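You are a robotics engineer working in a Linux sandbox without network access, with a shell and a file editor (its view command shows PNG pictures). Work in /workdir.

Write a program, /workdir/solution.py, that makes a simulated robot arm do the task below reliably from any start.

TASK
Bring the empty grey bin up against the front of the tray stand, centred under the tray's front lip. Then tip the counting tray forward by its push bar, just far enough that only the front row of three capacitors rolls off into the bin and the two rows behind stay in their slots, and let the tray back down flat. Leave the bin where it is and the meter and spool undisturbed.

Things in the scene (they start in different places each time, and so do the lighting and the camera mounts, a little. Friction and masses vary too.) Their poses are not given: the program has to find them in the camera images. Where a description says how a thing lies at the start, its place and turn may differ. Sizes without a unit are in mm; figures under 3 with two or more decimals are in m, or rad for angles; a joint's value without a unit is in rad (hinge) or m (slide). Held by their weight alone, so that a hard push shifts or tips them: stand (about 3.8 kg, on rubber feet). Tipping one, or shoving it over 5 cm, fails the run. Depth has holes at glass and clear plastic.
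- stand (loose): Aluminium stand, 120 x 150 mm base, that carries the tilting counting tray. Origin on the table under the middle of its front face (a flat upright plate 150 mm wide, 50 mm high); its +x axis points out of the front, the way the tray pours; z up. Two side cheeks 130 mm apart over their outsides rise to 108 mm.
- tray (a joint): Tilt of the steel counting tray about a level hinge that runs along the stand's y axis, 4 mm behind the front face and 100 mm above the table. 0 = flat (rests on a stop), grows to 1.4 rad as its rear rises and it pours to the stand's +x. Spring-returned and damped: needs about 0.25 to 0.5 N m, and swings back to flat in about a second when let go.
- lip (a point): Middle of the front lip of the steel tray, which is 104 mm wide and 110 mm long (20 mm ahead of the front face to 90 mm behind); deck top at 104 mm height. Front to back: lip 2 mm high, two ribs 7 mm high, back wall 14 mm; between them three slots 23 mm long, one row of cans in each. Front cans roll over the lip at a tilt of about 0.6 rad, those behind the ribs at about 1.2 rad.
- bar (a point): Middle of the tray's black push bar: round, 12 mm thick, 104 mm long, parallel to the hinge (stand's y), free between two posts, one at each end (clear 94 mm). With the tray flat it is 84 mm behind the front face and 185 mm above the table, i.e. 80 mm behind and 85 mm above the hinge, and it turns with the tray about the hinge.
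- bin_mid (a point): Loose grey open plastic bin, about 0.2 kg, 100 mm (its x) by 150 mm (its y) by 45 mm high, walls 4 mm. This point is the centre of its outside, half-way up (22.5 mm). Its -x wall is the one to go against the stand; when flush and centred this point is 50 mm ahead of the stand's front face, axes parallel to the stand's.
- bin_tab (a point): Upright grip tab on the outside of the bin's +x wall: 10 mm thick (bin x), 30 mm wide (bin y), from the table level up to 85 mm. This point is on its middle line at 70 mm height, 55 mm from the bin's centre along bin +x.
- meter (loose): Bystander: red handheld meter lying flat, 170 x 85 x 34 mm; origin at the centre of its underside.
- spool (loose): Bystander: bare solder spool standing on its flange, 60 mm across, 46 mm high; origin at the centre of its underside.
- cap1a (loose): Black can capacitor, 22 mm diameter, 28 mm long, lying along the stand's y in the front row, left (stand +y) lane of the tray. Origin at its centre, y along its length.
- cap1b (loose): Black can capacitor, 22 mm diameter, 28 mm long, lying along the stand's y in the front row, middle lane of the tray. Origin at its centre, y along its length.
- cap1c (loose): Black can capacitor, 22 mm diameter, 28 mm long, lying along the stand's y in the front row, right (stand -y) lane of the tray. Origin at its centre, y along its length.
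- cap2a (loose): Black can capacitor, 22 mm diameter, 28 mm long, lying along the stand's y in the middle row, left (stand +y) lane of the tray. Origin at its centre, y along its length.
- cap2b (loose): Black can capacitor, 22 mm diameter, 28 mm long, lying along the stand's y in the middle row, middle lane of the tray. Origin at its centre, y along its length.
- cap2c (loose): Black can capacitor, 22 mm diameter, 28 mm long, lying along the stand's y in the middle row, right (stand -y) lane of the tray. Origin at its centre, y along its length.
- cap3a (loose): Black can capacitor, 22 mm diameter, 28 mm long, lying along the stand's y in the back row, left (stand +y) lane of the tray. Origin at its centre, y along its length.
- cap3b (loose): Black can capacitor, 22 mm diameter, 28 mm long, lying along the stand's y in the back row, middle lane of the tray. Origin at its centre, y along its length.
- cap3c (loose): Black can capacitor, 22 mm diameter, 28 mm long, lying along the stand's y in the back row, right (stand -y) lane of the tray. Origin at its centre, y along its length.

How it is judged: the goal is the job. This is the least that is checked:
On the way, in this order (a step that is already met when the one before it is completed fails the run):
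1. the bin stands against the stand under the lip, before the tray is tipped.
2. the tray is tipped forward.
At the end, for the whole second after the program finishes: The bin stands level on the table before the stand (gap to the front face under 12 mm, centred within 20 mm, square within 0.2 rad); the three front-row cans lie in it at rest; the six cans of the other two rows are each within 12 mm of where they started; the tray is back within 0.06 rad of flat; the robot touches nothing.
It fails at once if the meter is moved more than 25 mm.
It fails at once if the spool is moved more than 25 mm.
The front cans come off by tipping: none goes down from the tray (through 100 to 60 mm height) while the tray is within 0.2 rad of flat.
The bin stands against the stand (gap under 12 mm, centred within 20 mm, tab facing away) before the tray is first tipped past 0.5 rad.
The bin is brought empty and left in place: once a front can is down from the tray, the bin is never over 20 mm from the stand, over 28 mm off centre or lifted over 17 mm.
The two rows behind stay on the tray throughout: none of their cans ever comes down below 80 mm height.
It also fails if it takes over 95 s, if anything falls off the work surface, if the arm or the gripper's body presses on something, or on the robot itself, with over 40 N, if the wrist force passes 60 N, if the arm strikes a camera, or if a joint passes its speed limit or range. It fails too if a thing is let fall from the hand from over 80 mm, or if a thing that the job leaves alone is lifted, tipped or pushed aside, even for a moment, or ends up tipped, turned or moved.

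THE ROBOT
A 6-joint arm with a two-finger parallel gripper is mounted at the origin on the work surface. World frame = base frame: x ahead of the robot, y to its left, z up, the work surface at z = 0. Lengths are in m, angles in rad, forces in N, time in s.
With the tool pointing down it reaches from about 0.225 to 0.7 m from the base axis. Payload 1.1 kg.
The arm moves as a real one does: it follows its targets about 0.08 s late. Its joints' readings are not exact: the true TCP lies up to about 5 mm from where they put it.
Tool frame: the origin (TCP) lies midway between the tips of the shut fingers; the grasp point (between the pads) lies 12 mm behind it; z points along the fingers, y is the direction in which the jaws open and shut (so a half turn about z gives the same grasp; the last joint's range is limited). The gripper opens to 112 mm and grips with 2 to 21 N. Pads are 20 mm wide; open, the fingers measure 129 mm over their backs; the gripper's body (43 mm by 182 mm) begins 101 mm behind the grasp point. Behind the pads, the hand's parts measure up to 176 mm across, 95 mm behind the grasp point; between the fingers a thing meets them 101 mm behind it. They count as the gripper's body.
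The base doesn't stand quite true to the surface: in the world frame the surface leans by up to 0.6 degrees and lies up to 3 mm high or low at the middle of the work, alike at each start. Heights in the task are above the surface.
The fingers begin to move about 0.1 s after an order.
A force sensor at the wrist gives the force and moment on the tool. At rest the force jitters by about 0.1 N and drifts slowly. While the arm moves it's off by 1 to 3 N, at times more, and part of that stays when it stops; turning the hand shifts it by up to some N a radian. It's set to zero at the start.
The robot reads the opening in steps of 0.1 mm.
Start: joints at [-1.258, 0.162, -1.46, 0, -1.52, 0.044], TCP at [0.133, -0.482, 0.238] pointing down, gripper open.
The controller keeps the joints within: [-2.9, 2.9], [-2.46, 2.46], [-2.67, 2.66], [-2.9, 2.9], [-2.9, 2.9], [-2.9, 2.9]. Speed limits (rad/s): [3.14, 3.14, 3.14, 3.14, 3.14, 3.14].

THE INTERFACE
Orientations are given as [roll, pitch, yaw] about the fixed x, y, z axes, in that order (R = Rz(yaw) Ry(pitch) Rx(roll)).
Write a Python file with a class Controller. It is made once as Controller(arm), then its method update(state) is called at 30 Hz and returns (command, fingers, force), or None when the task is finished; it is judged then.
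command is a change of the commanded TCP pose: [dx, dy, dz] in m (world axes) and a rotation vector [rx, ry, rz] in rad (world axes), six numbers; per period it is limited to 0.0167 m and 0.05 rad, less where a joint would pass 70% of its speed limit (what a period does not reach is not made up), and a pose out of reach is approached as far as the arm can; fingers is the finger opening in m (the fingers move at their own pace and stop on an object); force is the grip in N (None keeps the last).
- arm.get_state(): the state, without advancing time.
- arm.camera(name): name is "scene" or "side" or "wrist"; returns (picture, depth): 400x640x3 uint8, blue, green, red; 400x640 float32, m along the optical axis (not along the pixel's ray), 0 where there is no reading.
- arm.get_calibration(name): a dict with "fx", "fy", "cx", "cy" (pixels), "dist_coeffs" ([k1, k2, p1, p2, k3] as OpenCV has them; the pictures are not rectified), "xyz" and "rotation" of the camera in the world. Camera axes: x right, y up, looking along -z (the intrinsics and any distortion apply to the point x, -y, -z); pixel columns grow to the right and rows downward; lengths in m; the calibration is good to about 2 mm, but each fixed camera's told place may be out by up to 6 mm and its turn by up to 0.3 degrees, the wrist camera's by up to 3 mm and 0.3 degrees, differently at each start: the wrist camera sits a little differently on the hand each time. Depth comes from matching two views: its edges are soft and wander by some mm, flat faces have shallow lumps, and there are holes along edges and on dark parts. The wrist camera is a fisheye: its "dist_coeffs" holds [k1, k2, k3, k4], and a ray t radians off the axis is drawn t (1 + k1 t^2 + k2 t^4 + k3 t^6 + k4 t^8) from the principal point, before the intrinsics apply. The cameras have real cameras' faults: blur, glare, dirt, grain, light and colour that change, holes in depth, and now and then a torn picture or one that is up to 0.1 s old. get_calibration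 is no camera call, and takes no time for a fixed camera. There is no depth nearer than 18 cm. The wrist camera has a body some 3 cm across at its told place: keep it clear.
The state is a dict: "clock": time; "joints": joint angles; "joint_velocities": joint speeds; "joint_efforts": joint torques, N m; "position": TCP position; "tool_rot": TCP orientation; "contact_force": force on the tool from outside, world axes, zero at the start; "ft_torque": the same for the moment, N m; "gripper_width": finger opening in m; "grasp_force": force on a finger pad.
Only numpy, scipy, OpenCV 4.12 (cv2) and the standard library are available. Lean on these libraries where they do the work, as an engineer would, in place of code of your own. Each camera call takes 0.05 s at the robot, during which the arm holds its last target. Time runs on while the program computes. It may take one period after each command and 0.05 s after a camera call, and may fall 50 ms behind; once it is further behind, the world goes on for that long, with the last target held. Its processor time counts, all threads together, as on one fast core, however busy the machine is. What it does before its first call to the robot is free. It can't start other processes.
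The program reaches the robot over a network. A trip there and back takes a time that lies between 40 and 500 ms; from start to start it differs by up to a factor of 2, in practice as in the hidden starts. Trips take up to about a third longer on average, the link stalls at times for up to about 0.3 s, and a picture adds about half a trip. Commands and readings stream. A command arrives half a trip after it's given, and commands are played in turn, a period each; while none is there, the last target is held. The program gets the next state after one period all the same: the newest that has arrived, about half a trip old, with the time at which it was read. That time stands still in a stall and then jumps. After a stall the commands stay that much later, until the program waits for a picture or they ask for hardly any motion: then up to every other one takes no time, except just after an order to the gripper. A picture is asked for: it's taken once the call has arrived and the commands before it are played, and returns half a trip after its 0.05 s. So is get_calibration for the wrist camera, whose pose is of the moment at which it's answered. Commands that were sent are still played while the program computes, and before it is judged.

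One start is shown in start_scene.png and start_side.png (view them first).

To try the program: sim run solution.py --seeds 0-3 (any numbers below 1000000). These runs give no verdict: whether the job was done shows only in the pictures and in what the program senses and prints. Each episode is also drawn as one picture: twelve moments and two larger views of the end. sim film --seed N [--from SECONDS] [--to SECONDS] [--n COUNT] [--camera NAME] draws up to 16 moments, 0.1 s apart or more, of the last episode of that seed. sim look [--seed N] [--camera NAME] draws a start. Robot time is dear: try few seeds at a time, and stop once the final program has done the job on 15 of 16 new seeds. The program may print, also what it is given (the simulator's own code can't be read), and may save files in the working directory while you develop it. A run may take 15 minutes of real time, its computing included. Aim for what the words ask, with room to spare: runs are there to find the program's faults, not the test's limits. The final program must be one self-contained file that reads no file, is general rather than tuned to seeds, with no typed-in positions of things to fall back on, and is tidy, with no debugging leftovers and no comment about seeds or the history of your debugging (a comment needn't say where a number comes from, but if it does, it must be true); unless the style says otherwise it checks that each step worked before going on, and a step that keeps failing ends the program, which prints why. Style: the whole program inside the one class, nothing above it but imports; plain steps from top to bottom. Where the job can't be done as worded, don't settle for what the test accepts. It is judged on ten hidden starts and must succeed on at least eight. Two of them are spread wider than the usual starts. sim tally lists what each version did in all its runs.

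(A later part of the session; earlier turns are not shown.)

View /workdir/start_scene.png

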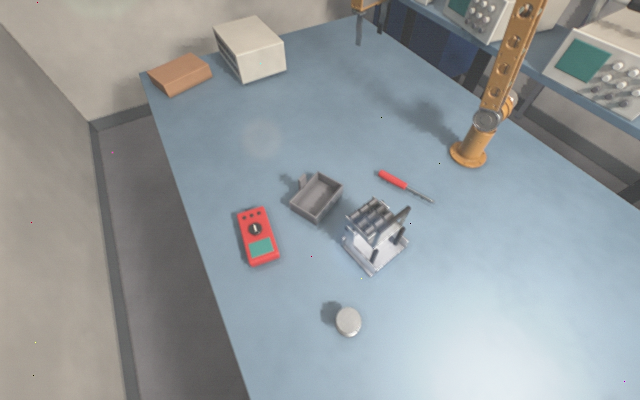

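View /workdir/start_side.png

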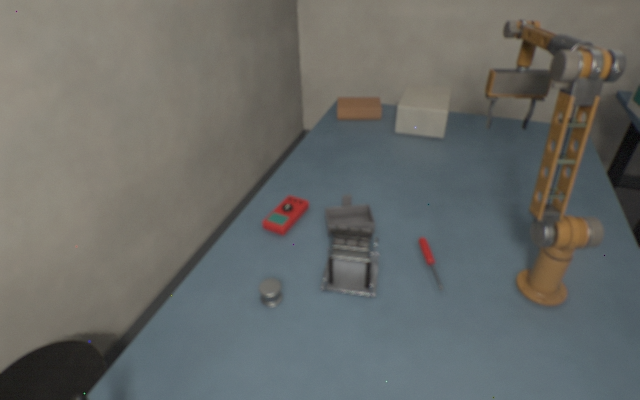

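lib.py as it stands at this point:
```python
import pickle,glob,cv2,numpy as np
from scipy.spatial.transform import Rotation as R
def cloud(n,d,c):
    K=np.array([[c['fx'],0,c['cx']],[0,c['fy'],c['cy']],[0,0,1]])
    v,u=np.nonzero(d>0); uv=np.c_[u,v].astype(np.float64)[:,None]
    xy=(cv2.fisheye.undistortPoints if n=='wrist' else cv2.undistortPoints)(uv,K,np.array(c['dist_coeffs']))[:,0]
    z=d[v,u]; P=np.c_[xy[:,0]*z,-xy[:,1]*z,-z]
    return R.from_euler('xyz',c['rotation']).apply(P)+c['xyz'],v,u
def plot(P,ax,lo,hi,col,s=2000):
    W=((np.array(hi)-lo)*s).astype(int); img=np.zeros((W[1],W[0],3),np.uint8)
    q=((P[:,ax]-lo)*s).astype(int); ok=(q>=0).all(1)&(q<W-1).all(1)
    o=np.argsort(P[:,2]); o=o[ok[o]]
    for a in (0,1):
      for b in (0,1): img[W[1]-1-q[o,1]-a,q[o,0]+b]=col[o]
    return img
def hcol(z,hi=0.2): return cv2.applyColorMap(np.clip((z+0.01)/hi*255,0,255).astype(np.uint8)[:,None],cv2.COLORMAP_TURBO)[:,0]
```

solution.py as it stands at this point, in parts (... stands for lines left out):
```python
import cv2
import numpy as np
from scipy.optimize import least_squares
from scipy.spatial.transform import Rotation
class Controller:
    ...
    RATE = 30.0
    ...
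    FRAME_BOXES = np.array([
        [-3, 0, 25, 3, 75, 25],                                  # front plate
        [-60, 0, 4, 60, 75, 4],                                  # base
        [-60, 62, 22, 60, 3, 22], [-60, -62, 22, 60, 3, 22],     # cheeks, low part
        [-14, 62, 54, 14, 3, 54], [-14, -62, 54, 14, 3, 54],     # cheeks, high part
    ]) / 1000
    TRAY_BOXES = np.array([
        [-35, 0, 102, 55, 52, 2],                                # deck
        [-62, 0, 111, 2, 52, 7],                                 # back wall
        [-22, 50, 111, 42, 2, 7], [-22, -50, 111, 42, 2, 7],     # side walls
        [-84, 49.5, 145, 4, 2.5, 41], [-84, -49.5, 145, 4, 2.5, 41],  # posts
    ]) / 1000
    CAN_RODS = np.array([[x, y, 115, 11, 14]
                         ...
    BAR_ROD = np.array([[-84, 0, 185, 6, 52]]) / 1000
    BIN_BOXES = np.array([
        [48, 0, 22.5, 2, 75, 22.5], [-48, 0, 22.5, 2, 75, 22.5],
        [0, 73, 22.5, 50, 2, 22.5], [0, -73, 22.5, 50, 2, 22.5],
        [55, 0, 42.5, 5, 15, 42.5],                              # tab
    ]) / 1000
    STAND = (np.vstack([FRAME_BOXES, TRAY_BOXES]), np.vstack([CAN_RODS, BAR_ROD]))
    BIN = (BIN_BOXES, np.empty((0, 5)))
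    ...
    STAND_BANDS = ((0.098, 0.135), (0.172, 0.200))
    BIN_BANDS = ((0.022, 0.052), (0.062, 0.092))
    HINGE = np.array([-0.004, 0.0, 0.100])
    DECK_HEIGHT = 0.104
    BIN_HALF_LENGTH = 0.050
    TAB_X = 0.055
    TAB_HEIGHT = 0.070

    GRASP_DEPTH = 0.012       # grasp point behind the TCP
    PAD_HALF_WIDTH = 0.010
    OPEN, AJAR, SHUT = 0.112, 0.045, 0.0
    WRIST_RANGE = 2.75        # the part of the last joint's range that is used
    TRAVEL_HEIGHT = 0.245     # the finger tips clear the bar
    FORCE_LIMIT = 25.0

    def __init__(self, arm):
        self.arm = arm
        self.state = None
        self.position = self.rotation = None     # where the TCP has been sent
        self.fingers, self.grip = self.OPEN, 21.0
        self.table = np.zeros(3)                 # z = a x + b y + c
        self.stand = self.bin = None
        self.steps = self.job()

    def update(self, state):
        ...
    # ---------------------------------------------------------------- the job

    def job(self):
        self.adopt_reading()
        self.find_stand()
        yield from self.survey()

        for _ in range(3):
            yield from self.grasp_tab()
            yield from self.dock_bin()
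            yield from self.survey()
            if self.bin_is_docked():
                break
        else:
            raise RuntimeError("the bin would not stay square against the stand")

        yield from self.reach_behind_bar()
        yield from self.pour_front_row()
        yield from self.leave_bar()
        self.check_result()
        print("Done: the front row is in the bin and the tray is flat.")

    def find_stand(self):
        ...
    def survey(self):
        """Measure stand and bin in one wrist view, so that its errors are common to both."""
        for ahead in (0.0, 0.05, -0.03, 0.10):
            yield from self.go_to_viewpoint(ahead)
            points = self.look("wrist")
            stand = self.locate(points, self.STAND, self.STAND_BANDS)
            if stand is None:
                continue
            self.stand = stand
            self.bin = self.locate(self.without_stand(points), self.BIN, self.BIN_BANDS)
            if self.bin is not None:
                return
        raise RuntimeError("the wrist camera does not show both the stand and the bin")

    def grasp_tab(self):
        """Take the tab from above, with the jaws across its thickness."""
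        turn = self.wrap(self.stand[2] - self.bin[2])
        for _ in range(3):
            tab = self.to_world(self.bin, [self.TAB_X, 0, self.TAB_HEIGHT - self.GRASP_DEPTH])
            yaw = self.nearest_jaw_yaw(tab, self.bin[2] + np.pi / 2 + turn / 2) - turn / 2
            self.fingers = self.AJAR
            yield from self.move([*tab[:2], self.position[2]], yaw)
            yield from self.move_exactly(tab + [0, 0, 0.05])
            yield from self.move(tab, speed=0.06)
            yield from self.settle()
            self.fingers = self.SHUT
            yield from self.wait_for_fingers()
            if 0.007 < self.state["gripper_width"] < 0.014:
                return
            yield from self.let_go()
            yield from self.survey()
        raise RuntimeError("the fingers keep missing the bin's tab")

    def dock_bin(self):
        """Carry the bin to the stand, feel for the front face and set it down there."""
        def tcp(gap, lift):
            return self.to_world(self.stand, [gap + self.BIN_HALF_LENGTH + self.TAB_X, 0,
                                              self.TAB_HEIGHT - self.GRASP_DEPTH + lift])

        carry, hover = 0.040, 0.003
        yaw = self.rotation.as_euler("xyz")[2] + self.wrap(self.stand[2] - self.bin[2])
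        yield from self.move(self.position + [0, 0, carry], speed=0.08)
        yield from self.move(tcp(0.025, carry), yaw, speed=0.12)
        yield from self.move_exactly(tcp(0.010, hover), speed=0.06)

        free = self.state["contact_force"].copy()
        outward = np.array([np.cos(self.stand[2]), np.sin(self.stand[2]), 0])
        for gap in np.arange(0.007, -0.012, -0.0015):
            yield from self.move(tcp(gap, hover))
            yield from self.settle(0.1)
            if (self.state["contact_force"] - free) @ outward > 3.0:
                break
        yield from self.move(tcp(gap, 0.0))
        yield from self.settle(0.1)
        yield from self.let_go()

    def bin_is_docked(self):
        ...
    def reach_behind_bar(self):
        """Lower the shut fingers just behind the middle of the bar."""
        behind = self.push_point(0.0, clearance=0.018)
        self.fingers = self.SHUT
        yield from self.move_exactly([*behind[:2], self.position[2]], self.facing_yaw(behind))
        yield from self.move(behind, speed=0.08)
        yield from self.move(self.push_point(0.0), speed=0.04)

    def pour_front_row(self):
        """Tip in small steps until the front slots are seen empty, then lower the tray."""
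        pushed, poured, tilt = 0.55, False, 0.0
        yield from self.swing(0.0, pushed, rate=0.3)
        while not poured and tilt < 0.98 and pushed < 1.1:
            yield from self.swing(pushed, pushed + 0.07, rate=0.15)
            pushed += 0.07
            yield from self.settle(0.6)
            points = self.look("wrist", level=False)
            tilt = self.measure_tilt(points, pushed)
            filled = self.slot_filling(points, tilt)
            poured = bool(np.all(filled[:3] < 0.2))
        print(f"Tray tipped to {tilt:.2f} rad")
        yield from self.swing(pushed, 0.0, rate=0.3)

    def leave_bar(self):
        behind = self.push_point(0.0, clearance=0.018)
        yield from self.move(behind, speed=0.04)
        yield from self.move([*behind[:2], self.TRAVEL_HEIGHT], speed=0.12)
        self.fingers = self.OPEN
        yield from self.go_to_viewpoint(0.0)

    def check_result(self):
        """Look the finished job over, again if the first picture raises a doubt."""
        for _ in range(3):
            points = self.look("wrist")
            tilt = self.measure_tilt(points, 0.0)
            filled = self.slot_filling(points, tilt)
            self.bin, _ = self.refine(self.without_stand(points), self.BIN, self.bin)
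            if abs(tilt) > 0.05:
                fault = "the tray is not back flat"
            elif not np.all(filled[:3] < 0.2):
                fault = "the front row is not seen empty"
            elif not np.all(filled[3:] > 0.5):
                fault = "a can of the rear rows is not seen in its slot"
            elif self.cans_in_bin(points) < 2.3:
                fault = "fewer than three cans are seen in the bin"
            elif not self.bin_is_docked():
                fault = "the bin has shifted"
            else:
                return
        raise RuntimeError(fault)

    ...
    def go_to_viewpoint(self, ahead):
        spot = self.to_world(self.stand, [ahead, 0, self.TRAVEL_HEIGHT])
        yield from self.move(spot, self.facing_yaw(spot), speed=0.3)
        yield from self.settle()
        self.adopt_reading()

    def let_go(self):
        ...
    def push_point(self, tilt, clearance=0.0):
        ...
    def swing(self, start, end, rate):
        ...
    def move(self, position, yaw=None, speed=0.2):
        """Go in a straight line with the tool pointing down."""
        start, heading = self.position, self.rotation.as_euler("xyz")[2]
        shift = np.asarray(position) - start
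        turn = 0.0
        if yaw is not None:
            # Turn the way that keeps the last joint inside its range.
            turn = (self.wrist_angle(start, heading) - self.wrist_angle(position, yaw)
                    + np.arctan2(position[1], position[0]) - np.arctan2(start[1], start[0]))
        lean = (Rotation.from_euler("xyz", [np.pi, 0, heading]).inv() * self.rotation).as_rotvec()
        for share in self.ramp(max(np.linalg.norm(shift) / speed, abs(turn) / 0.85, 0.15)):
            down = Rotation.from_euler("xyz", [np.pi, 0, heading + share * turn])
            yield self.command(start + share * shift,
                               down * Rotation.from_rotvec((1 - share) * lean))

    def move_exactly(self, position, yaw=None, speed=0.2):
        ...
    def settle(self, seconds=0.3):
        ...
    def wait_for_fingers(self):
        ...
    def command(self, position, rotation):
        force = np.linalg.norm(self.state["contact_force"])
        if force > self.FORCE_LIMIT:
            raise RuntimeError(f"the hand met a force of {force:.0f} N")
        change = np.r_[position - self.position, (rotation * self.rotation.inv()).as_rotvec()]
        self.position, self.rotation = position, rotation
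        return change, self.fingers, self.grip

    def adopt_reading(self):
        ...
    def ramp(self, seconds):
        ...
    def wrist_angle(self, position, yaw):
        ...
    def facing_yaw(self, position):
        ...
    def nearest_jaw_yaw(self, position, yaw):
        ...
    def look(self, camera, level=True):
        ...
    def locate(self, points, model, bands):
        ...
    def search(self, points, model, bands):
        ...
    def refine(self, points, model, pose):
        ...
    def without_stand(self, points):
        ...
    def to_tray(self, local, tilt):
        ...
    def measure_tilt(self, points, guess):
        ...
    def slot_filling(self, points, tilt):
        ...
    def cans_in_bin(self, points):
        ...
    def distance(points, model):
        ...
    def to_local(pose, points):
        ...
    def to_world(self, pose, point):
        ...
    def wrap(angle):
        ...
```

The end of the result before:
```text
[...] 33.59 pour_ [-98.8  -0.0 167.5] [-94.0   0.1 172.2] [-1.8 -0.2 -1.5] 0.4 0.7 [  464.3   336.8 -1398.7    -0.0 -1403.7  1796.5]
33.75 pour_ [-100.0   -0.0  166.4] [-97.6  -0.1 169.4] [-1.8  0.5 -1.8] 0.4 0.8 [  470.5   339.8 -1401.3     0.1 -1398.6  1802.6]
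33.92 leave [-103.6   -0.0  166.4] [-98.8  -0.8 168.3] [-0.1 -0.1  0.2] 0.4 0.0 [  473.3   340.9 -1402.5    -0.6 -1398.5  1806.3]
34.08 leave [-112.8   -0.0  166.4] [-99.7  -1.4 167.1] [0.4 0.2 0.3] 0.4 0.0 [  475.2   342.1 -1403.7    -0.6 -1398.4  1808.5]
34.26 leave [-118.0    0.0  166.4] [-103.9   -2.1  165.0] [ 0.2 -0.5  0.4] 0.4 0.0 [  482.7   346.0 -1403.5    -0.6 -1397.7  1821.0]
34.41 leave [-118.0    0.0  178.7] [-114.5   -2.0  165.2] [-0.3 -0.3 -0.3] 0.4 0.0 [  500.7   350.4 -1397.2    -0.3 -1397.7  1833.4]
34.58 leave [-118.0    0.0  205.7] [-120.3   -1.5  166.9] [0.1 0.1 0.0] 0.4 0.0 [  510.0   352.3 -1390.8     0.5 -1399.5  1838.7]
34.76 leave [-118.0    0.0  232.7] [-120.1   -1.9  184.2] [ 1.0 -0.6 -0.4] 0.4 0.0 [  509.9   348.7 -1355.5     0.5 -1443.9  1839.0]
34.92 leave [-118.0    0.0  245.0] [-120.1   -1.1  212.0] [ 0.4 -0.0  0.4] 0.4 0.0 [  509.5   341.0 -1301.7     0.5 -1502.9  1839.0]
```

```bash
cd /workdir; python3 - <<'E'
s=open('solution.py').read()
s=s.replace("""                break
        yield from self.move(tcp(gap, 0.0))
        yield from self.settle(0.1)
""","""                break

        # The arm is springy: take the push off, or it lurches forward when the fingers open.
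        shortfall = (self.state["position"] - self.position) @ outward
        yield from self.move(tcp(gap + shortfall, 0.0))
        yield from self.settle()
""")
s=s.replace("pushed < 1.1","pushed < 1.0")
s=s.replace("""            self.bin, _ = self.refine(self.without_stand(points), self.BIN, self.bin)
""","""            above_cans = self.without_stand(points[points[:, 2] > 0.032])
            self.bin, _ = self.refine(above_cans, self.BIN, self.bin)
""")
open('solution.py','w').write(s)
E
sim film --seed 1 --from 26 --to 31.5 --n 12 --camera side; cat solution.py wrap.txt > dev.py; sim run dev.py --seeds 2-5
```

```text
picture: /workdir/pics/part_0_1.png
seed 2: ran (33.96 s, 0.95 s of it while the program computed)
  peaks (forces smoothed over 0.04 s; joint_speed as a share of its limit): {'wrist_N': 7.22, 'joint_speed': 0.55}
  printed:
      0.0 stand [ 0.5454  0.1212 -1.7823] 0.66 0.85
      0.0 -- survey
      3.4 stand [ 0.5492  0.1166 -1.7827] 0.76 0.98
      3.4 bin [ 0.5258 -0.0721 -2.091 ] 0.66 0.98
      3.4 -- grasp_tab
     10.0 -- dock_bin
     12.6   dock [10.  -0.  59.   9.1  0.4 59.9] [-0.6 -0.3 -3.2] w 0.0099
     13.0   dock [ 7.  -0.  58.9  8.1 -0.1 58.9] [-0.8 -0.  -2.8] w 0.0099
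     13.4   dock [ 5.5  0.  58.9  5.  -1.2 58.3] [-0.8 -0.1 -3. ] w 0.0099
     13.8   dock [ 4.  -0.  58.9  4.7 -0.5 58.6] [-1.  -0.  -3.3] w 0.0099
     14.1   dock [ 2.5 -0.  58.9  4.   0.2 59. ] [-1.1  0.  -2.8] w 0.0099
     14.5   dock [ 1.   0.  58.9  3.1  0.5 59.2] [ 0.1  0.1 -3. ] w 0.0099
     14.9   dock [-0.5 -0.  58.9  2.6  0.7 59.3] [ 3.   0.4 -2.3] w 0.0099
     15.5   dock [ 2.6  0.  55.9  2.7  1.1 57.4] [ 4.  -0.8  0.3] w 0.0099
     16.1   dock [ 2.6  0.  55.9 -2.9  0.  56.5] [-0.9 -0.5  0.3] w 0.0448
     16.3   dock [ 2.6  0.  55.9 -1.1 -0.  56.1] [-1.   0.1  0.1] w 0.0450
     17.3 -- survey
     19.6 stand [ 0.5492  0.1172 -1.7799] 0.73 0.97
     19.6 bin [ 0.5391  0.0662 -1.7856] 0.55 0.96
    Bin: gap 1.9 mm, 0.7 mm off centre, skew -0.006 rad
     19.6 -- reach_behind_bar
     22.7 -- pour_front_row
     25.8 tilt 0.615 [0.76 0.75 0.75 0.89 0.89 0.92 1.   1.   1.  ] cans 0.15 F [0.6 2.9 3.9]
     27.3 tilt 0.683 [0.   0.   0.   0.94 0.95 0.95 1.   1.   1.  ] cans 3.06 F [0.6 1.8 0.1]
    Tray tipped to 0.68 rad
     30.0 -- leave_bar
     32.2 tilt 0.004 [0.   0.   0.   1.   1.   1.   1.   1.   0.55] cans 2.95 F [-0.3 -0.1 -0.2]
     32.2 bin [ 0.5384  0.068  -1.7785] 0.55 0.99
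    Bin: gap 0.4 mm, -0.4 mm off centre, skew 0.001 rad
    Done: the front row is in the bin and the tray is flat.
    data/r_217755997.pkl max q6 2.20
seed 3: ran (33.17 s, 1.12 s of it while the program computed)
  peaks (forces smoothed over 0.04 s; joint_speed as a share of its limit): {'wrist_N': 7.0, 'joint_speed': 0.52}
  printed:
      0.0 stand [ 0.5672  0.1259 -1.5228] 0.69 0.87
      0.0 -- survey
      3.4 stand [ 0.5673  0.1215 -1.5302] 0.68 0.98
      3.4 bin [ 0.5675 -0.0267 -1.7649] 0.65 0.98
      3.4 -- grasp_tab
     10.1 -- dock_bin
     12.3   dock [10.  -0.  60.7  8.1  0.9 61.4] [-0.1 -0.9 -2.1] w 0.0099
     12.9   dock [10.  -0.  60.7 11.4 -0.1 60.4] [-0.2 -1.  -2.3] w 0.0099
     13.3   dock [ 7.  -0.  60.7  5.8 -0.1 60.2] [-0.1 -1.2 -2. ] w 0.0099
     13.7   dock [ 5.5 -0.  60.7  6.2  0.1 61. ] [-0.  -1.  -2.4] w 0.0099
     14.1   dock [ 4.   0.  60.7  3.   0.1 61.1] [-0.2 -1.4 -2.3] w 0.0099
     14.5   dock [ 2.5 -0.  60.7  1.4  0.1 61.1] [ 0.1 -1.  -2.3] w 0.0099
     14.9   dock [ 1.   0.  60.7  1.2  0.1 61.1] [ 0.3 -1.1 -2.3] w 0.0099
     15.4   dock [-0.5 -0.  60.7  0.8  0.4 61.4] [ 1.  -0.9 -2. ] w 0.0099
     15.8   dock [-2.   0.  60.7  0.1  1.  61.6] [ 3.5 -0.3 -1.5] w 0.0099
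     16.4   dock [ 0.1 -0.  57.7 -0.2  1.  60.4] [ 5.2 -0.5 -0.8] w 0.0100
     17.0   dock [ 0.1 -0.  57.7 -7.6 -1.3 58.7] [-0.2 -1.   0. ] w 0.0447
     17.2   dock [ 0.1 -0.  57.7 -4.9 -1.5 58. ] [-0.  -0.8 -0.4] w 0.0450
     18.2 -- survey
     20.5 stand [ 0.569   0.1223 -1.5224] 0.72 0.97
     20.5 bin [ 0.5709  0.0706 -1.5265] 0.50 0.94
    Bin: gap 1.8 mm, -0.6 mm off centre, skew -0.004 rad
     20.5 -- reach_behind_bar
     23.6 -- pour_front_row
     26.7 tilt 0.623 [0.   0.   0.   0.88 0.89 0.96 1.   1.   1.  ] cans 2.80 F [1.7 3.1 0.8]
    Tray tipped to 0.62 rad
     29.1 -- leave_bar
     31.1 tilt 0.001 [ 0.  0.  0.  1.  1.  1.  1.  1. nan] cans 2.91 F [ 0.5 -0.4 -0.1]
     31.1 bin [ 0.5698  0.0712 -1.5271] 0.50 0.99
     31.1 tilt 0.002 [0.   0.   0.   1.   1.   1.   1.   1.   0.99] cans 2.72 F [ 0.5 -0.4 -0.1]
     31.1 bin [ 0.5702  0.0712 -1.5271] 0.50 0.99
    Bin: gap 1.2 mm, -1.3 mm off centre, skew -0.005 rad
    Done: the front row is in the bin and the tray is flat.
    data/r_217751814.pkl max q6 1.96
seed 4: ran (35.98 s, 0.97 s of it while the program computed)
  peaks (forces smoothed over 0.04 s; joint_speed as a share of its limit): {'wrist_N': 7.14, 'joint_speed': 0.54}
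  printed:
      0.0 stand [ 0.5482  0.1426 -1.7751] 0.70 0.85
      0.0 -- survey
      3.4 stand [ 0.5513  0.1377 -1.7849] 0.71 0.98
      3.4 bin [ 0.5001 -0.045  -2.0199] 0.69 0.98
      3.4 -- grasp_tab
     10.6 -- dock_bin
     13.2   dock [10.  -0.  57.3  8.5  0.3 57.9] [-0.1  2.4 -1.6] w 0.0099
     13.9   dock [10.  -0.  57.3 10.5  0.  57.2] [ 0.2  2.4 -2. ] w 0.0099
     14.3   dock [ 7.  -0.  57.3  9.5 -0.3 57. ] [ 0.3  2.1 -2. ] w 0.0099
     14.8   dock [ 5.5 -0.  57.2  5.6 -0.4 57.1] [ 0.5  2.2 -2. ] w 0.0099
     15.2   dock [ 4.   0.  57.2  3.7 -0.1 57.4] [ 0.4  2.1 -2. ] w 0.0099
     15.7   dock [ 2.5 -0.  57.2  3.1  0.2 57.4] [ 0.6  2.3 -2. ] w 0.0099
     16.2   dock [ 1.   0.  57.2  1.6  0.2 57.4] [ 0.4  2.1 -1.9] w 0.0099
     16.6   dock [-0.5 -0.  57.2  0.1  0.2 57.4] [ 0.6  2.2 -2.1] w 0.0099
     17.1   dock [-2.  -0.  57.2 -0.3  0.5 57.6] [ 1.4  2.1 -1.4] w 0.0099
     17.5   dock [-3.5  0.  57.2 -0.6  0.5 57.4] [ 5.1  2.6 -0.5] w 0.0099
     18.1   dock [-0.6  0.  54.2 -0.5  1.  55.9] [5.4 1.5 0.1] w 0.0099
     18.8   dock [-0.6  0.  54.2 -6.6 -0.2 55. ] [ 0.2  2.  -0. ] w 0.0447
     19.1   dock [-0.6  0.  54.2 -4.  -0.3 54.3] [0.4 2.4 0.1] w 0.0450
     20.1 -- survey
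     22.4 stand [ 0.5512  0.1392 -1.7818] 0.68 0.97
     22.4 bin [ 0.5409  0.0888 -1.7797] 0.57 0.96
    Bin: gap 1.4 mm, 0.6 mm off centre, skew 0.002 rad
     22.4 -- reach_behind_bar
     25.8 -- pour_front_row
     28.9 tilt 0.631 [0.   0.   0.   0.91 0.88 0.88 1.   1.   1.  ] cans 2.77 F [0.6 3.4 0.7]
    Tray tipped to 0.63 rad
     31.5 -- leave_bar
     33.5 tilt -0.001 [ 0.  0.  0.  1.  1.  1.  1.  1. nan] cans 2.52 F [-0.4  1.2 -0.3]
     33.5 bin [ 0.5401  0.0904 -1.777 ] 0.57 0.99
     33.5 tilt 0.003 [0. 0. 0. 1. 1. 1. 1. 1. 1.] cans 2.29 F [-0.4  1.2 -0.3]
     33.5 bin [ 0.541   0.0879 -1.7803] 0.57 0.99
    Bin: gap 2.3 mm, 0.8 mm off centre, skew 0.002 rad
    Done: the front row is in the bin and the tray is flat.
    data/r_217757986.pkl max q6 2.23
seed 5: ran (35.56 s, 0.97 s of it while the program computed)
  peaks (forces smoothed over 0.04 s; joint_speed as a share of its limit): {'wrist_N': 6.79, 'joint_speed': 0.51}
  printed:
      0.0 stand [ 0.6004  0.2215 -1.671 ] 0.70 0.91
      0.0 -- survey
      4.0 stand [ 0.5998  0.2165 -1.6832] 0.70 0.98
      4.0 bin [ 0.5731  0.0724 -2.0013] 0.68 0.98
      4.0 -- grasp_tab
     10.8 -- dock_bin
     13.0   dock [10.   0.  56.2  8.2 -0.1 57.1] [ 1.7 -0.7 -2.9] w 0.0099
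     13.6   dock [10.   0.  56.2 11.5  0.5 56.7] [ 1.7 -0.8 -3. ] w 0.0099
     14.3   dock [10.   0.  56.2 10.4 -0.  55.8] [ 1.7 -0.5 -3. ] w 0.0099
     14.7   dock [ 7.  -0.  56.2  7.1 -1.3 55. ] [ 1.8 -0.8 -3.1] w 0.0099
     15.1   dock [ 5.5  0.  56.2  5.6 -0.4 55.8] [ 1.7 -0.9 -3. ] w 0.0099
     15.6   dock [ 4.   0.  56.2  3.1 -0.3 56.2] [ 1.9 -0.9 -3. ] w 0.0099
     16.1   dock [ 2.5 -0.  56.2  0.5 -0.6 56.2] [ 1.7 -1.  -2.8] w 0.0099
     16.5   dock [ 1.  -0.  56.2  0.3 -0.2 56.2] [ 1.8 -0.5 -2.9] w 0.0099
     16.9   dock [-0.5  0.  56.2 -0.3  0.1 56.2] [ 1.8 -0.6 -2.7] w 0.0099
     17.4   dock [-2.   0.  56.2 -0.8  0.3 56.1] [ 1.8 -0.9 -3. ] w 0.0099
     17.8   dock [-3.5 -0.  56.1 -1.7  0.4 56.3] [ 4.8 -0.3 -2.8] w 0.0099
     18.4   dock [-1.7 -0.  53.2 -1.8  0.7 55.2] [ 7.7 -1.7 -1.4] w 0.0099
     19.1   dock [-1.7 -0.  53.2 -9.6 -0.4 54.7] [ 1.6 -0.7 -0.4] w 0.0447
     19.3   dock [-1.7 -0.  53.2 -6.3 -0.7 53.6] [ 1.8 -0.6 -0.3] w 0.0450
     20.3 -- survey
     22.6 stand [ 0.5997  0.2175 -1.6798] 0.65 0.96
     22.6 bin [ 0.5936  0.1657 -1.6925] 0.54 0.95
    Bin: gap 2.1 mm, -0.5 mm off centre, skew -0.013 rad
     22.6 -- reach_behind_bar
     26.0 -- pour_front_row
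     29.1 tilt 0.647 [0.   0.   0.   0.98 0.91 0.92 1.   1.   1.  ] cans 3.02 F [0.4 2.7 0.9]
    Tray tipped to 0.65 rad
     31.6 -- leave_bar
     33.7 tilt 0.008 [0. 0. 0. 1. 1. 1. 1. 1. 1.] cans 2.35 F [ 0.9 -0.5 -0.3]
     33.7 bin [ 0.5935  0.1655 -1.6882] 0.54 0.98
    Bin: gap 2.3 mm, -0.5 mm off centre, skew -0.008 rad
    Done: the front row is in the bin and the tray is flat.
    data/r_217758991.pkl max q6 2.21
seed 2 drawn, picture: /workdir/pics/film_6_2.png
seed 3 drawn, picture: /workdir/pics/film_6_3.png
seed 4 drawn, picture: /workdir/pics/film_6_4.png
seed 5 drawn, picture: /workdir/pics/film_6_5.png
4 run
```

View /workdir/pics/part_0_1.png

```bash
cd /workdir; cat > fin.py <<'E'
from lib import *
import sys
rows=[]
for f in sys.argv[1:]:
    out,log,stand,b,tb=pickle.load(open(f,'rb'))
    col=[]
    for o in (out[-1],):
        n,im,d,c,st=o
        g=(255*(im[90:290,250:390]/255.)**0.6).astype(np.uint8)
        dc=cv2.applyColorMap(np.clip((d-0.2)/0.27*255,0,255).astype(np.uint8),cv2.COLORMAP_TURBO); dc[d==0]=0
        col+= [g,dc[90:290,250:390]]
    rows.append(cv2.resize(np.vstack(col),None,fx=3,fy=3,interpolation=cv2.INTER_CUBIC))
cv2.imwrite('m.png',np.hstack(rows))
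E
python3 fin.py data/r_217755997.pkl data/r_217751814.pkl data/r_217757986.pkl data/r_217758991.pkl
```

View /workdir/m.png

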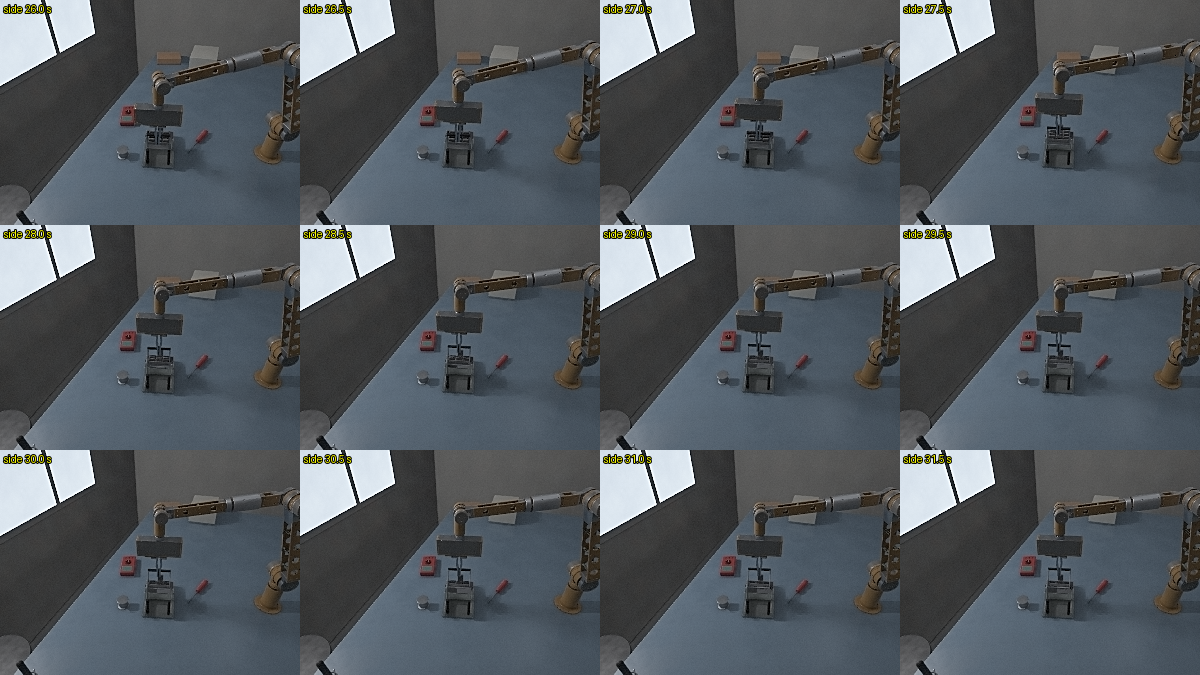

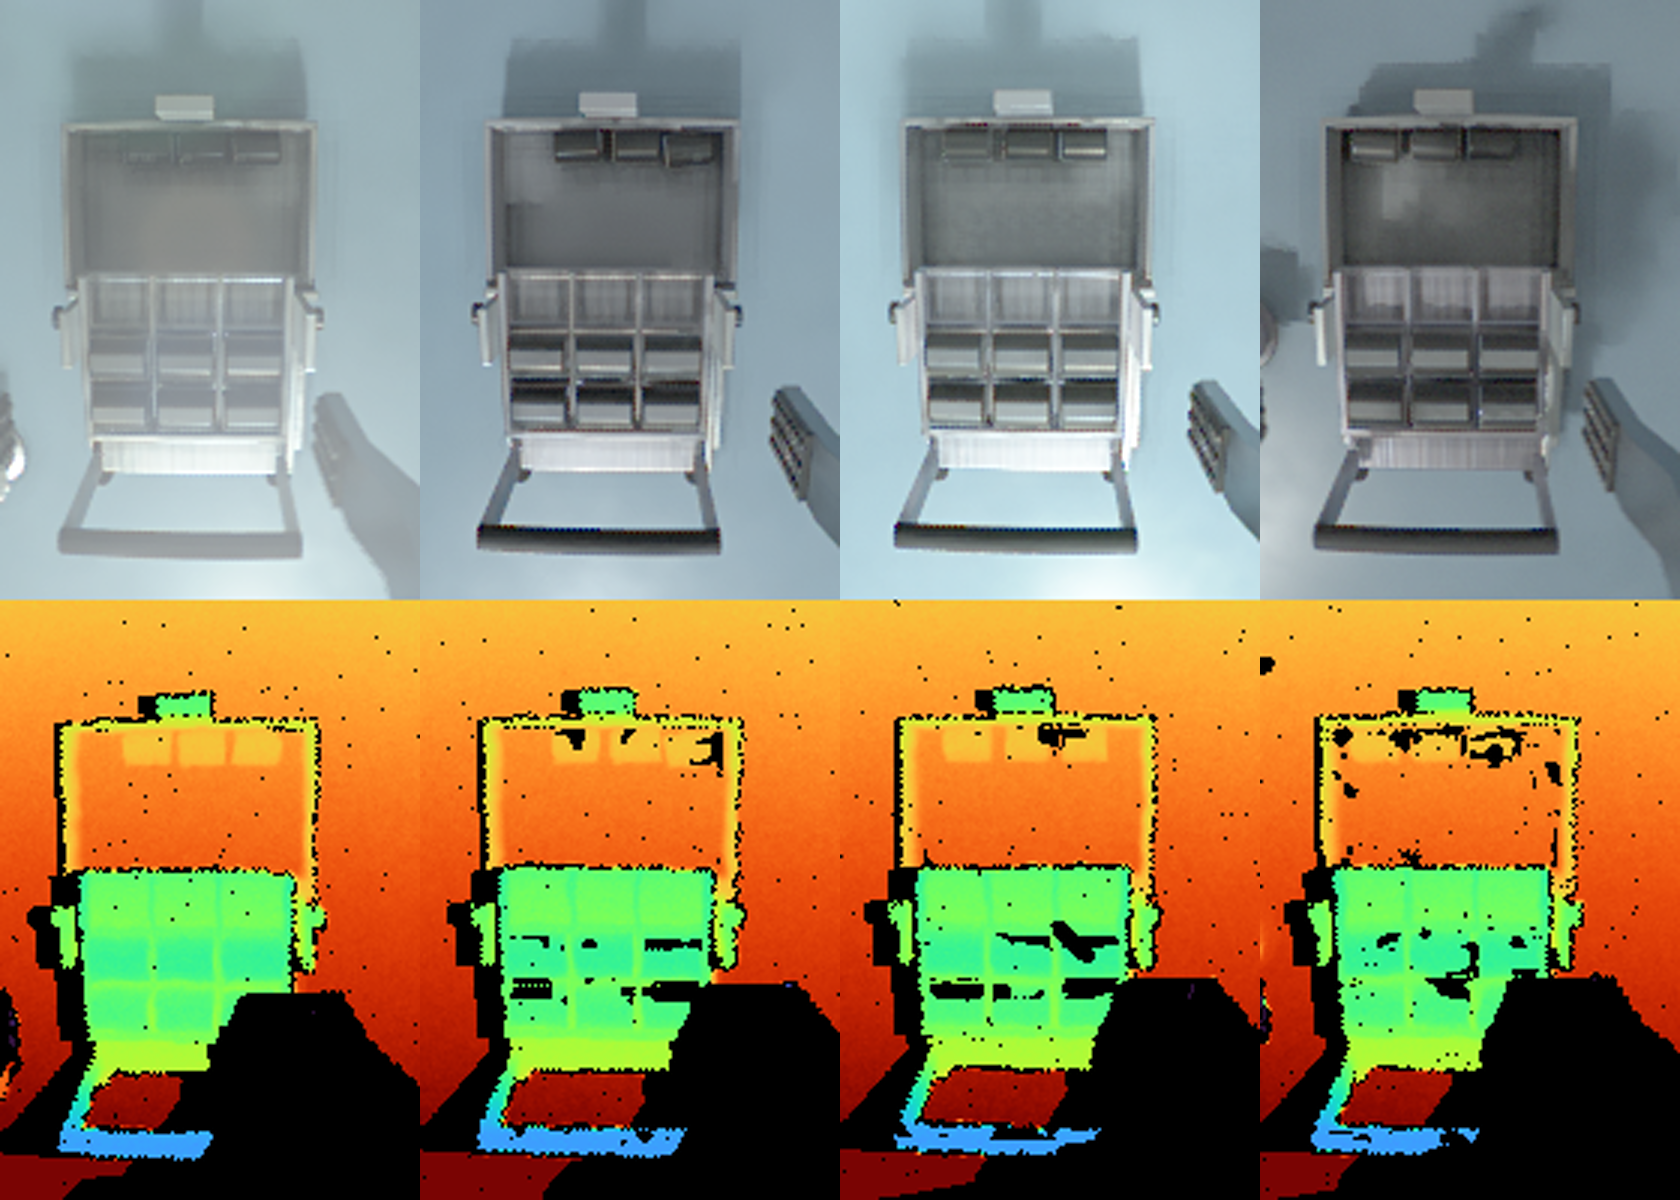

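```bash
cd /workdir; cat > kin.py <<'E'
from lib import *
from scipy.optimize import least_squares
S=[l[1] for f in glob.glob('data/r_*') for l in pickle.load(open(f,'rb'))[1][::5]]
q=np.array([s['joints'] for s in S]); p=np.array([s['position'] for s in S]); Z=R.from_euler('xyz',[s['tool_rot'] for s in S]).as_matrix()[:,:,2]
def f(k):
    h,a,b,c,d,e,g=k; w=p-d*Z; r=np.hypot(w[:,0],w[:,1]); t=q[:,1]-q[:,2]
    return np.r_[e+a*np.sin(q[:,1])+g*np.cos(q[:,1])+b*np.sin(t)+c*np.cos(t)-r, h+a*np.cos(q[:,1])-g*np.sin(q[:,1])+b*np.cos(t)-c*np.sin(t)-w[:,2]]
r=least_squares(f,[.2,.4,.4,0,.3,0,0]); print(r.x,abs(r.fun).max()); print(q.min(0),q.max(0))
h,a,b,c,d,e,g=r.x; L=np.hypot(a,g)+np.hypot(b,c)
for z in (0.058,0.166,0.2,0.21,0.245): print(z,e+np.sqrt(L*L-(z+d-h)**2))
E
python3 kin.py; for s in $(seq 20 43); do sim look --seed $s --camera scene; done >looks.txt; python3 -c "
import cv2,numpy as np
I=[cv2.imread(l.split()[-1])[120:380,190:500] for l in open('looks.txt')]
cv2.imwrite('m.png',np.vstack([np.hstack(I[i*6:i*6+6]) for i in range(4)]))"
```

View /workdir/m.png

```text
[ 1.98408169e-01  3.83211848e-01  4.38485783e-01 -3.66554176e-05
  3.15999879e-01  3.61566027e-04  1.18816688e-04] 0.0003458563494898037
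[-1.26058051 -0.17291143 -1.79249713 -0.00935003 -1.77003297 -0.27291565] [ 0.53425273  0.77347011 -0.59462268  0.01088542 -1.10040077  2.23021171]
0.058 0.8030785653751229
0.166 0.7715702094315009
0.2 0.7582022718321919
0.21 0.7539335275365826
0.245 0.7377314063830518
```

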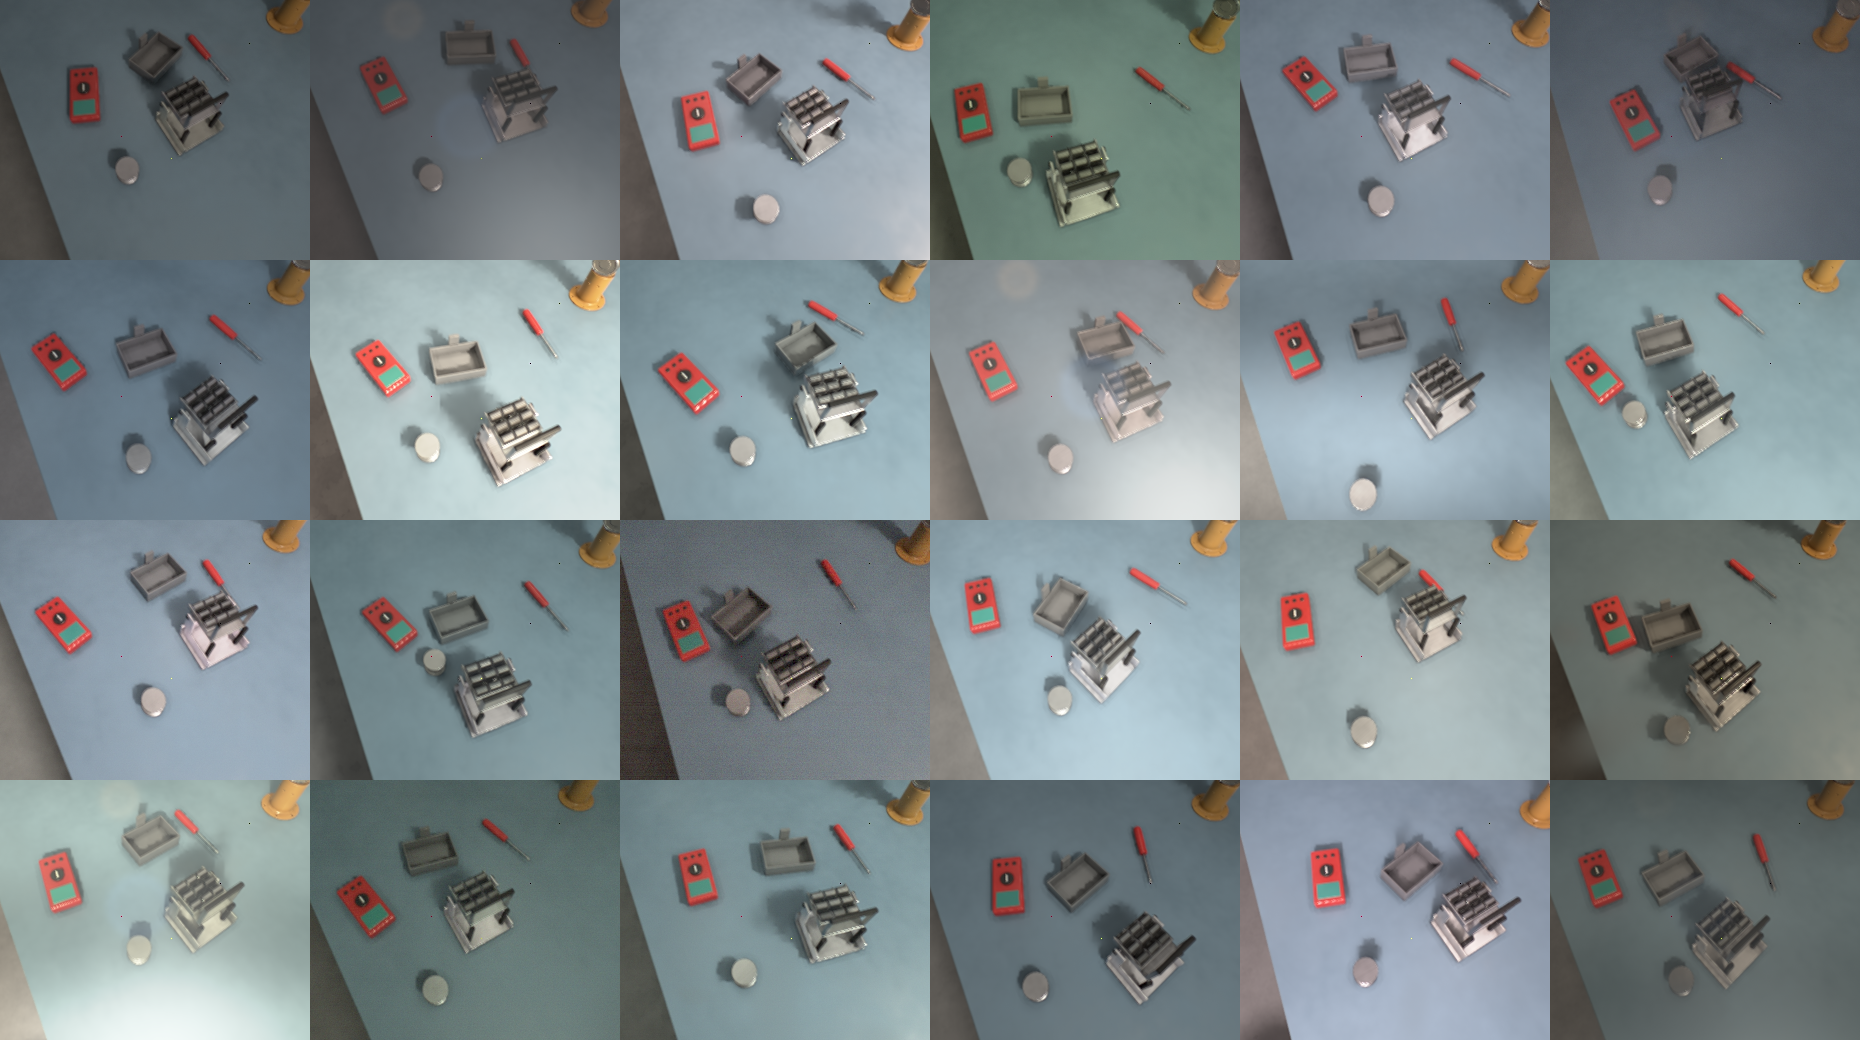

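```bash
cd /workdir; python3 - <<'E'
s=open('solution.py').read()
def rep(a,b):
    global s
    assert s.count(a)==1,a
    s=s.replace(a,b)
rep("""    TRAVEL_HEIGHT = 0.245     # the finger tips clear the bar
""","""    UPRIGHT_REACH = 0.67      # beyond this the hand leans outward to get behind the bar
    VIEW_HEIGHT = 0.245
    OVER_BAR_HEIGHT = 0.218
""")
rep("""        self.fingers, self.grip = self.OPEN, 21.0
""","""        self.lean = 0.0                          # roll about the tool's x axis
        self.fingers = self.OPEN
""")
rep("""    WRIST_RANGE =""","""    GRIP = 21.0
    WRIST_RANGE =""")
rep("self.fingers, self.grip\n","self.fingers, self.GRIP\n")
rep("for ahead in (0.0, 0.05, -0.03, 0.10):","for ahead in (0.0, 0.05, -0.03, 0.10, 0.0):")
rep("""            if self.bin is not None:
                return
        raise RuntimeError("the wrist camera does not show both the stand and the bin")
""","""            if self.bin is not None:
                middle_and_tab = [self.to_world(self.bin, [x, 0, 0]) for x in (0, self.TAB_X)]
                if np.all(self.to_local(stand, np.array(middle_and_tab))[:, 0] > 0.035):
                    return
        raise RuntimeError("the wrist camera does not show the stand with the bin in front of it")
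""")
rep("""        turn = self.wrap(self.stand[2] - self.bin[2])
        for _ in range(3):
""","""        for _ in range(3):
            turn = self.wrap(self.stand[2] - self.bin[2])
""")
rep("carry, hover = 0.040, 0.003","carry, hover = 0.052, 0.003     # carried higher than the meter and the spool")
rep("tcp(0.025, carry)","tcp(0.028, carry)")
rep("# The arm is springy: take the push off, or it lurches forward when the fingers open.","# The arm builds up force against an obstacle, so ask only for as far as it got.")
rep("""        self.fingers = self.SHUT
        yield from self.move_exactly([*behind[:2], self.position[2]], self.facing_yaw(behind))
""","""        along_bar = np.array([-np.sin(self.stand[2]), np.cos(self.stand[2]), 0])
        overreach = np.linalg.norm(behind[:2]) - self.UPRIGHT_REACH
        self.lean = np.sign(behind @ along_bar) * np.clip(overreach / 0.27, 0.0, 0.35)
        self.fingers = self.SHUT
        yield from self.move_exactly([*behind[:2], self.OVER_BAR_HEIGHT], self.facing_yaw(behind))
""")
rep("""        yield from self.move([*behind[:2], self.TRAVEL_HEIGHT], speed=0.12)
        self.fingers = self.OPEN
        yield from self.go_to_viewpoint(0.0)
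""","""        yield from self.move([*behind[:2], self.OVER_BAR_HEIGHT], speed=0.1)
        yield from self.settle()
        self.lean, self.fingers = 0.0, self.OPEN
        yield from self.go_to_viewpoint(-0.01)
""")
rep('''        """Look the finished job over, again if the first picture raises a doubt."""
        for _ in range(3):
            points = self.look("wrist")
''','''        """Look the finished job over. Further pictures fill the depth holes of the first."""
        points = np.empty((0, 3))
        for _ in range(4):
            points = np.vstack([points, self.look("wrist")])
''')
rep("< 2.3:","< 2.5:")
rep("""        spot = self.to_world(self.stand, [ahead, 0, self.TRAVEL_HEIGHT])
        yield from self.move(spot, self.facing_yaw(spot), speed=0.3)
""",'''        """Hover over the stand's front, a little aside so that no finger shades the tray."""
        spot = self.to_world(self.stand, [ahead, -0.025, self.VIEW_HEIGHT])
        yield from self.move(spot, self.facing_yaw(spot), speed=0.25)
''')
rep("self.TRAVEL_HEIGHT","self.VIEW_HEIGHT")
rep('''"""Go in a straight line with the tool pointing down."""''','''"""Go in a straight line, ending with the tool pointing down but for its lean."""''')
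rep("""        lean = (Rotation.from_euler("xyz", [np.pi, 0, heading]).inv() * self.rotation).as_rotvec()
        for share in self.ramp(max(np.linalg.norm(shift) / speed, abs(turn) / 0.85, 0.15)):
            down = Rotation.from_euler("xyz", [np.pi, 0, heading + share * turn])
            yield self.command(start + share * shift,
                               down * Rotation.from_rotvec((1 - share) * lean))
""","""        slant = (Rotation.from_euler("xyz", [np.pi, 0, heading]).inv() * self.rotation).as_rotvec()
        tip = np.array([self.lean, 0, 0]) - slant
        seconds = max(np.linalg.norm(shift) / speed, abs(turn) / 0.85, abs(tip[0]) / 0.3, 0.15)
        for share in self.ramp(seconds):
            down = Rotation.from_euler("xyz", [np.pi, 0, heading + share * turn])
            yield self.command(start + share * shift,
                               down * Rotation.from_rotvec(slant + share * tip))
""")
open('solution.py','w').write(s)
w=open('wrap.txt').read()
w=w.replace("if s.ph=='dock_bin':","if s.ph=='dock_bin': s.n=getattr(s,'n',0)+1\n        if s.ph=='dock_bin' and s.fingers==0 and s.n>4:").replace("s.ph=n; s.say('--',n); return","s.ph=n; return")
w=w.replace("for l in s.log))","for l in s.log),'max q3 %.2f'%max(l[1]['joints'][2] for l in s.log),'lean %.2f'%max(np.arccos(-np.cos(l[1]['tool_rot'][0])) for l in s.log))")
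open('wrap.txt','w').write(w)
E
cat solution.py wrap.txt > dev.py; sim run dev.py --seeds 23,33,36,41
```

```text
seed 23: ran (38.22 s, 1.22 s of it while the program computed)
  peaks (forces smoothed over 0.04 s; joint_speed as a share of its limit): {'wrist_N': 6.62, 'joint_speed': 0.52}
  printed:
      0.0 stand [ 0.6497  0.1788 -1.7746] 0.68 0.90
      4.3 stand [ 0.655   0.1746 -1.7749] 0.81 0.97
      4.3 bin [ 0.6429 -0.0211 -1.9783] 0.69 0.99
     16.9   dock [ 5.5 -0.  59.5  8.1  0.6 59.2] [-1.6 -2.7 -1.8] w 0.0099
     17.3   dock [ 4.  -0.  59.5  6.7  0.9 59.6] [-1.9 -2.9 -1.9] w 0.0099
     17.8   dock [ 2.5 -0.  59.5  3.8  0.5 59.6] [-1.8 -2.8 -1.7] w 0.0099
     18.3   dock [ 1.  -0.  59.5  2.7  0.6 59.5] [-1.7 -2.8 -2.1] w 0.0099
     18.7   dock [-0.5 -0.  59.5  2.7  1.1 59.5] [-1.7 -2.9 -1.9] w 0.0099
     19.2   dock [-2.  -0.  59.5  2.1  1.2 59.8] [ 0.5 -2.9 -1. ] w 0.0099
     19.6   dock [-3.5 -0.  59.5  2.   1.2 59.7] [ 4.1 -3.  -0.2] w 0.0099
     20.3   dock [ 2.  -0.  56.5  2.3  1.9 57.9] [ 1.7 -3.6  3.8] w 0.0099
     24.5 stand [ 0.6555  0.1744 -1.7678] 0.78 0.96
     24.5 bin [ 0.6464  0.1231 -1.7782] 0.51 0.96
    Bin: gap 2.1 mm, 1.2 mm off centre, skew -0.010 rad
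     31.0 tilt 0.615 [0.   0.   0.   0.93 0.98 0.97 1.   1.   1.  ] cans 3.06 F [1.4 1.2 2.4]
    Tray tipped to 0.62 rad
     36.3 tilt -0.001 [0.   0.   0.   1.   0.99 0.95 0.96 1.   1.  ] cans 3.40 F [ 0.1 -1.4 -0.1]
     36.3 bin [ 0.6465  0.1257 -1.764 ] 0.51 0.98
    Bin: gap -0.4 mm, 0.7 mm off centre, skew 0.004 rad
    Done: the front row is in the bin and the tray is flat.
    data/r_217980119.pkl max q6 2.30 max q3 -0.83 lean 0.26
seed 33: ran (16.51 s, 0.88 s of it while the program computed)
  peaks (forces smoothed over 0.04 s; joint_speed as a share of its limit): {'wrist_N': 36.15, 'joint_speed': 0.51}
  printed:
      0.0 stand [ 0.6147  0.198  -1.6946] 0.71 0.88
      4.4 stand [ 0.6173  0.1926 -1.6993] 0.76 0.97
      4.4 bin [ 0.5807  0.0086 -1.668 ] 0.70 0.98
    Stopped: the hand met a force of 26 N
    data/r_217959636.pkl max q6 2.06 max q3 -0.99 lean 0.01
seed 36: ran (36.3 s, 1.12 s of it while the program computed)
  peaks (forces smoothed over 0.04 s; joint_speed as a share of its limit): {'wrist_N': 6.49, 'joint_speed': 0.53}
  printed:
      0.0 stand [ 0.4639  0.069  -1.6187] 0.63 0.85
      3.4 stand [ 0.4661  0.0615 -1.616 ] 0.80 0.97
      3.4 bin [ 0.4561 -0.1341 -1.3594] 0.66 0.98
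     15.8   dock [ 5.5 -0.  59.9  8.1 -0.1 59.8] [-1.1  0.8 -1.9] w 0.0099
     16.1   dock [ 4.   0.  59.9  6.6 -0.1 60.1] [-1.   0.9 -2. ] w 0.0099
     16.6   dock [ 2.5 -0.  59.8  3.7  0.  60.1] [-1.2  0.9 -2.4] w 0.0099
     16.9   dock [ 1.   0.  59.8  1.7  0.1 60.1] [-0.7  0.8 -2.2] w 0.0099
     17.3   dock [-0.5 -0.  59.8  1.6 -0.1 60.1] [-1.2  0.7 -2.3] w 0.0099
     17.7   dock [-2.   0.  59.8  1.1  0.  60.1] [-1.2  0.8 -2.2] w 0.0099
     18.1   dock [-3.5  0.  59.8 -0.4  0.  60.3] [-0.   0.5 -2.1] w 0.0099
     18.5   dock [-5.  -0.  59.8 -0.7  0.  60.4] [ 3.5  0.4 -1.1] w 0.0099
     19.1   dock [-0.7 -0.  56.8 -0.3  0.5 58.7] [ 0.8 -0.6  3. ] w 0.0099
     23.2 stand [ 0.4668  0.0616 -1.6171] 0.75 0.97
     23.2 bin [ 0.4636  0.0103 -1.6212] 0.62 0.96
    Bin: gap 1.4 mm, -0.8 mm off centre, skew -0.004 rad
     29.8 tilt 0.624 [0.   0.   0.   0.93 0.95 0.94 1.   1.   1.  ] cans 2.92 F [1.3 3.1 1.7]
    Tray tipped to 0.62 rad
     34.6 tilt -0.000 [0. 0. 0. 1. 1. 1. 1. 1. 1.] cans 2.62 F [-0.2  0.2 -0.2]
     34.6 bin [ 0.4641  0.0116 -1.6188] 0.62 0.99
    Bin: gap 0.1 mm, -0.3 mm off centre, skew -0.002 rad
    Done: the front row is in the bin and the tray is flat.
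    data/r_217978115.pkl max q6 2.03 max q3 -1.43 lean 0.01
seed 41: ran (39.62 s, 1.18 s of it while the program computed)
  peaks (forces smoothed over 0.04 s; joint_speed as a share of its limit): {'wrist_N': 6.92, 'joint_speed': 0.52}
  printed:
      0.0 stand [ 0.5414  0.2536 -1.3941] 0.74 0.91
      4.5 stand [ 0.5428  0.2492 -1.398 ] 0.76 0.98
      4.5 bin [ 0.5647  0.0416 -1.3253] 0.66 0.98
     16.5   dock [ 5.5  0.  61.   7.7  1.  62.2] [ 1.   0.2 -2.6] w 0.0099
     16.9   dock [ 4.  -0.  61.   4.4  0.9 62.4] [ 1.   0.  -2.8] w 0.0099
     17.4   dock [ 2.5  0.  61.   4.3  1.1 62.5] [ 1.   0.1 -2.8] w 0.0099
     17.8   dock [ 1.  -0.  61.   3.1  1.1 62.7] [ 1.   0.  -2.9] w 0.0099
     18.3   dock [-0.5  0.  61.   0.5  1.  62.8] [ 0.8 -0.  -2.8] w 0.0099
     18.8   dock [-2.   0.  61.   0.2  1.  62.2] [ 0.9  0.  -2.9] w 0.0099
     19.2   dock [-3.5 -0.  61.   0.1  1.  62.2] [ 2.   0.1 -2.6] w 0.0099
     19.7   dock [-5.   0.  61.  -0.1  1.1 62.4] [ 5.9 -0.1 -2.1] w 0.0099
     20.3   dock [-0.1 -0.  58.   0.1  2.5 60.4] [ 4.3  0.1 -1.8] w 0.0099
     24.7 stand [ 0.543   0.2493 -1.3959] 0.77 0.97
     24.7 bin [ 0.5539  0.1992 -1.3968] 0.54 0.95
    Bin: gap 1.2 mm, 2.0 mm off centre, skew -0.001 rad
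     32.5 tilt 0.642 [0.   0.   0.   1.   1.   0.95 1.   1.   1.  ] cans 2.71 F [-0.1  2.5  1.1]
    Tray tipped to 0.64 rad
     37.6 tilt 0.001 [0.   0.   0.   1.   1.   1.   1.   1.   0.99] cans 3.25 F [ 0.  -0.4 -0.2]
     37.6 bin [ 0.5535  0.2018 -1.3872] 0.54 1.00
    Bin: gap -1.4 mm, 2.0 mm off centre, skew 0.009 rad
    Done: the front row is in the bin and the tray is flat.
    data/r_217980463.pkl max q6 2.04 max q3 -1.01 lean 0.01
seed 23 drawn, picture: /workdir/pics/film_10_23.png
seed 33 drawn, picture: /workdir/pics/film_10_33.png
seed 36 drawn, picture: /workdir/pics/film_10_36.png
seed 41 drawn, picture: /workdir/pics/film_10_41.png
4 run
```

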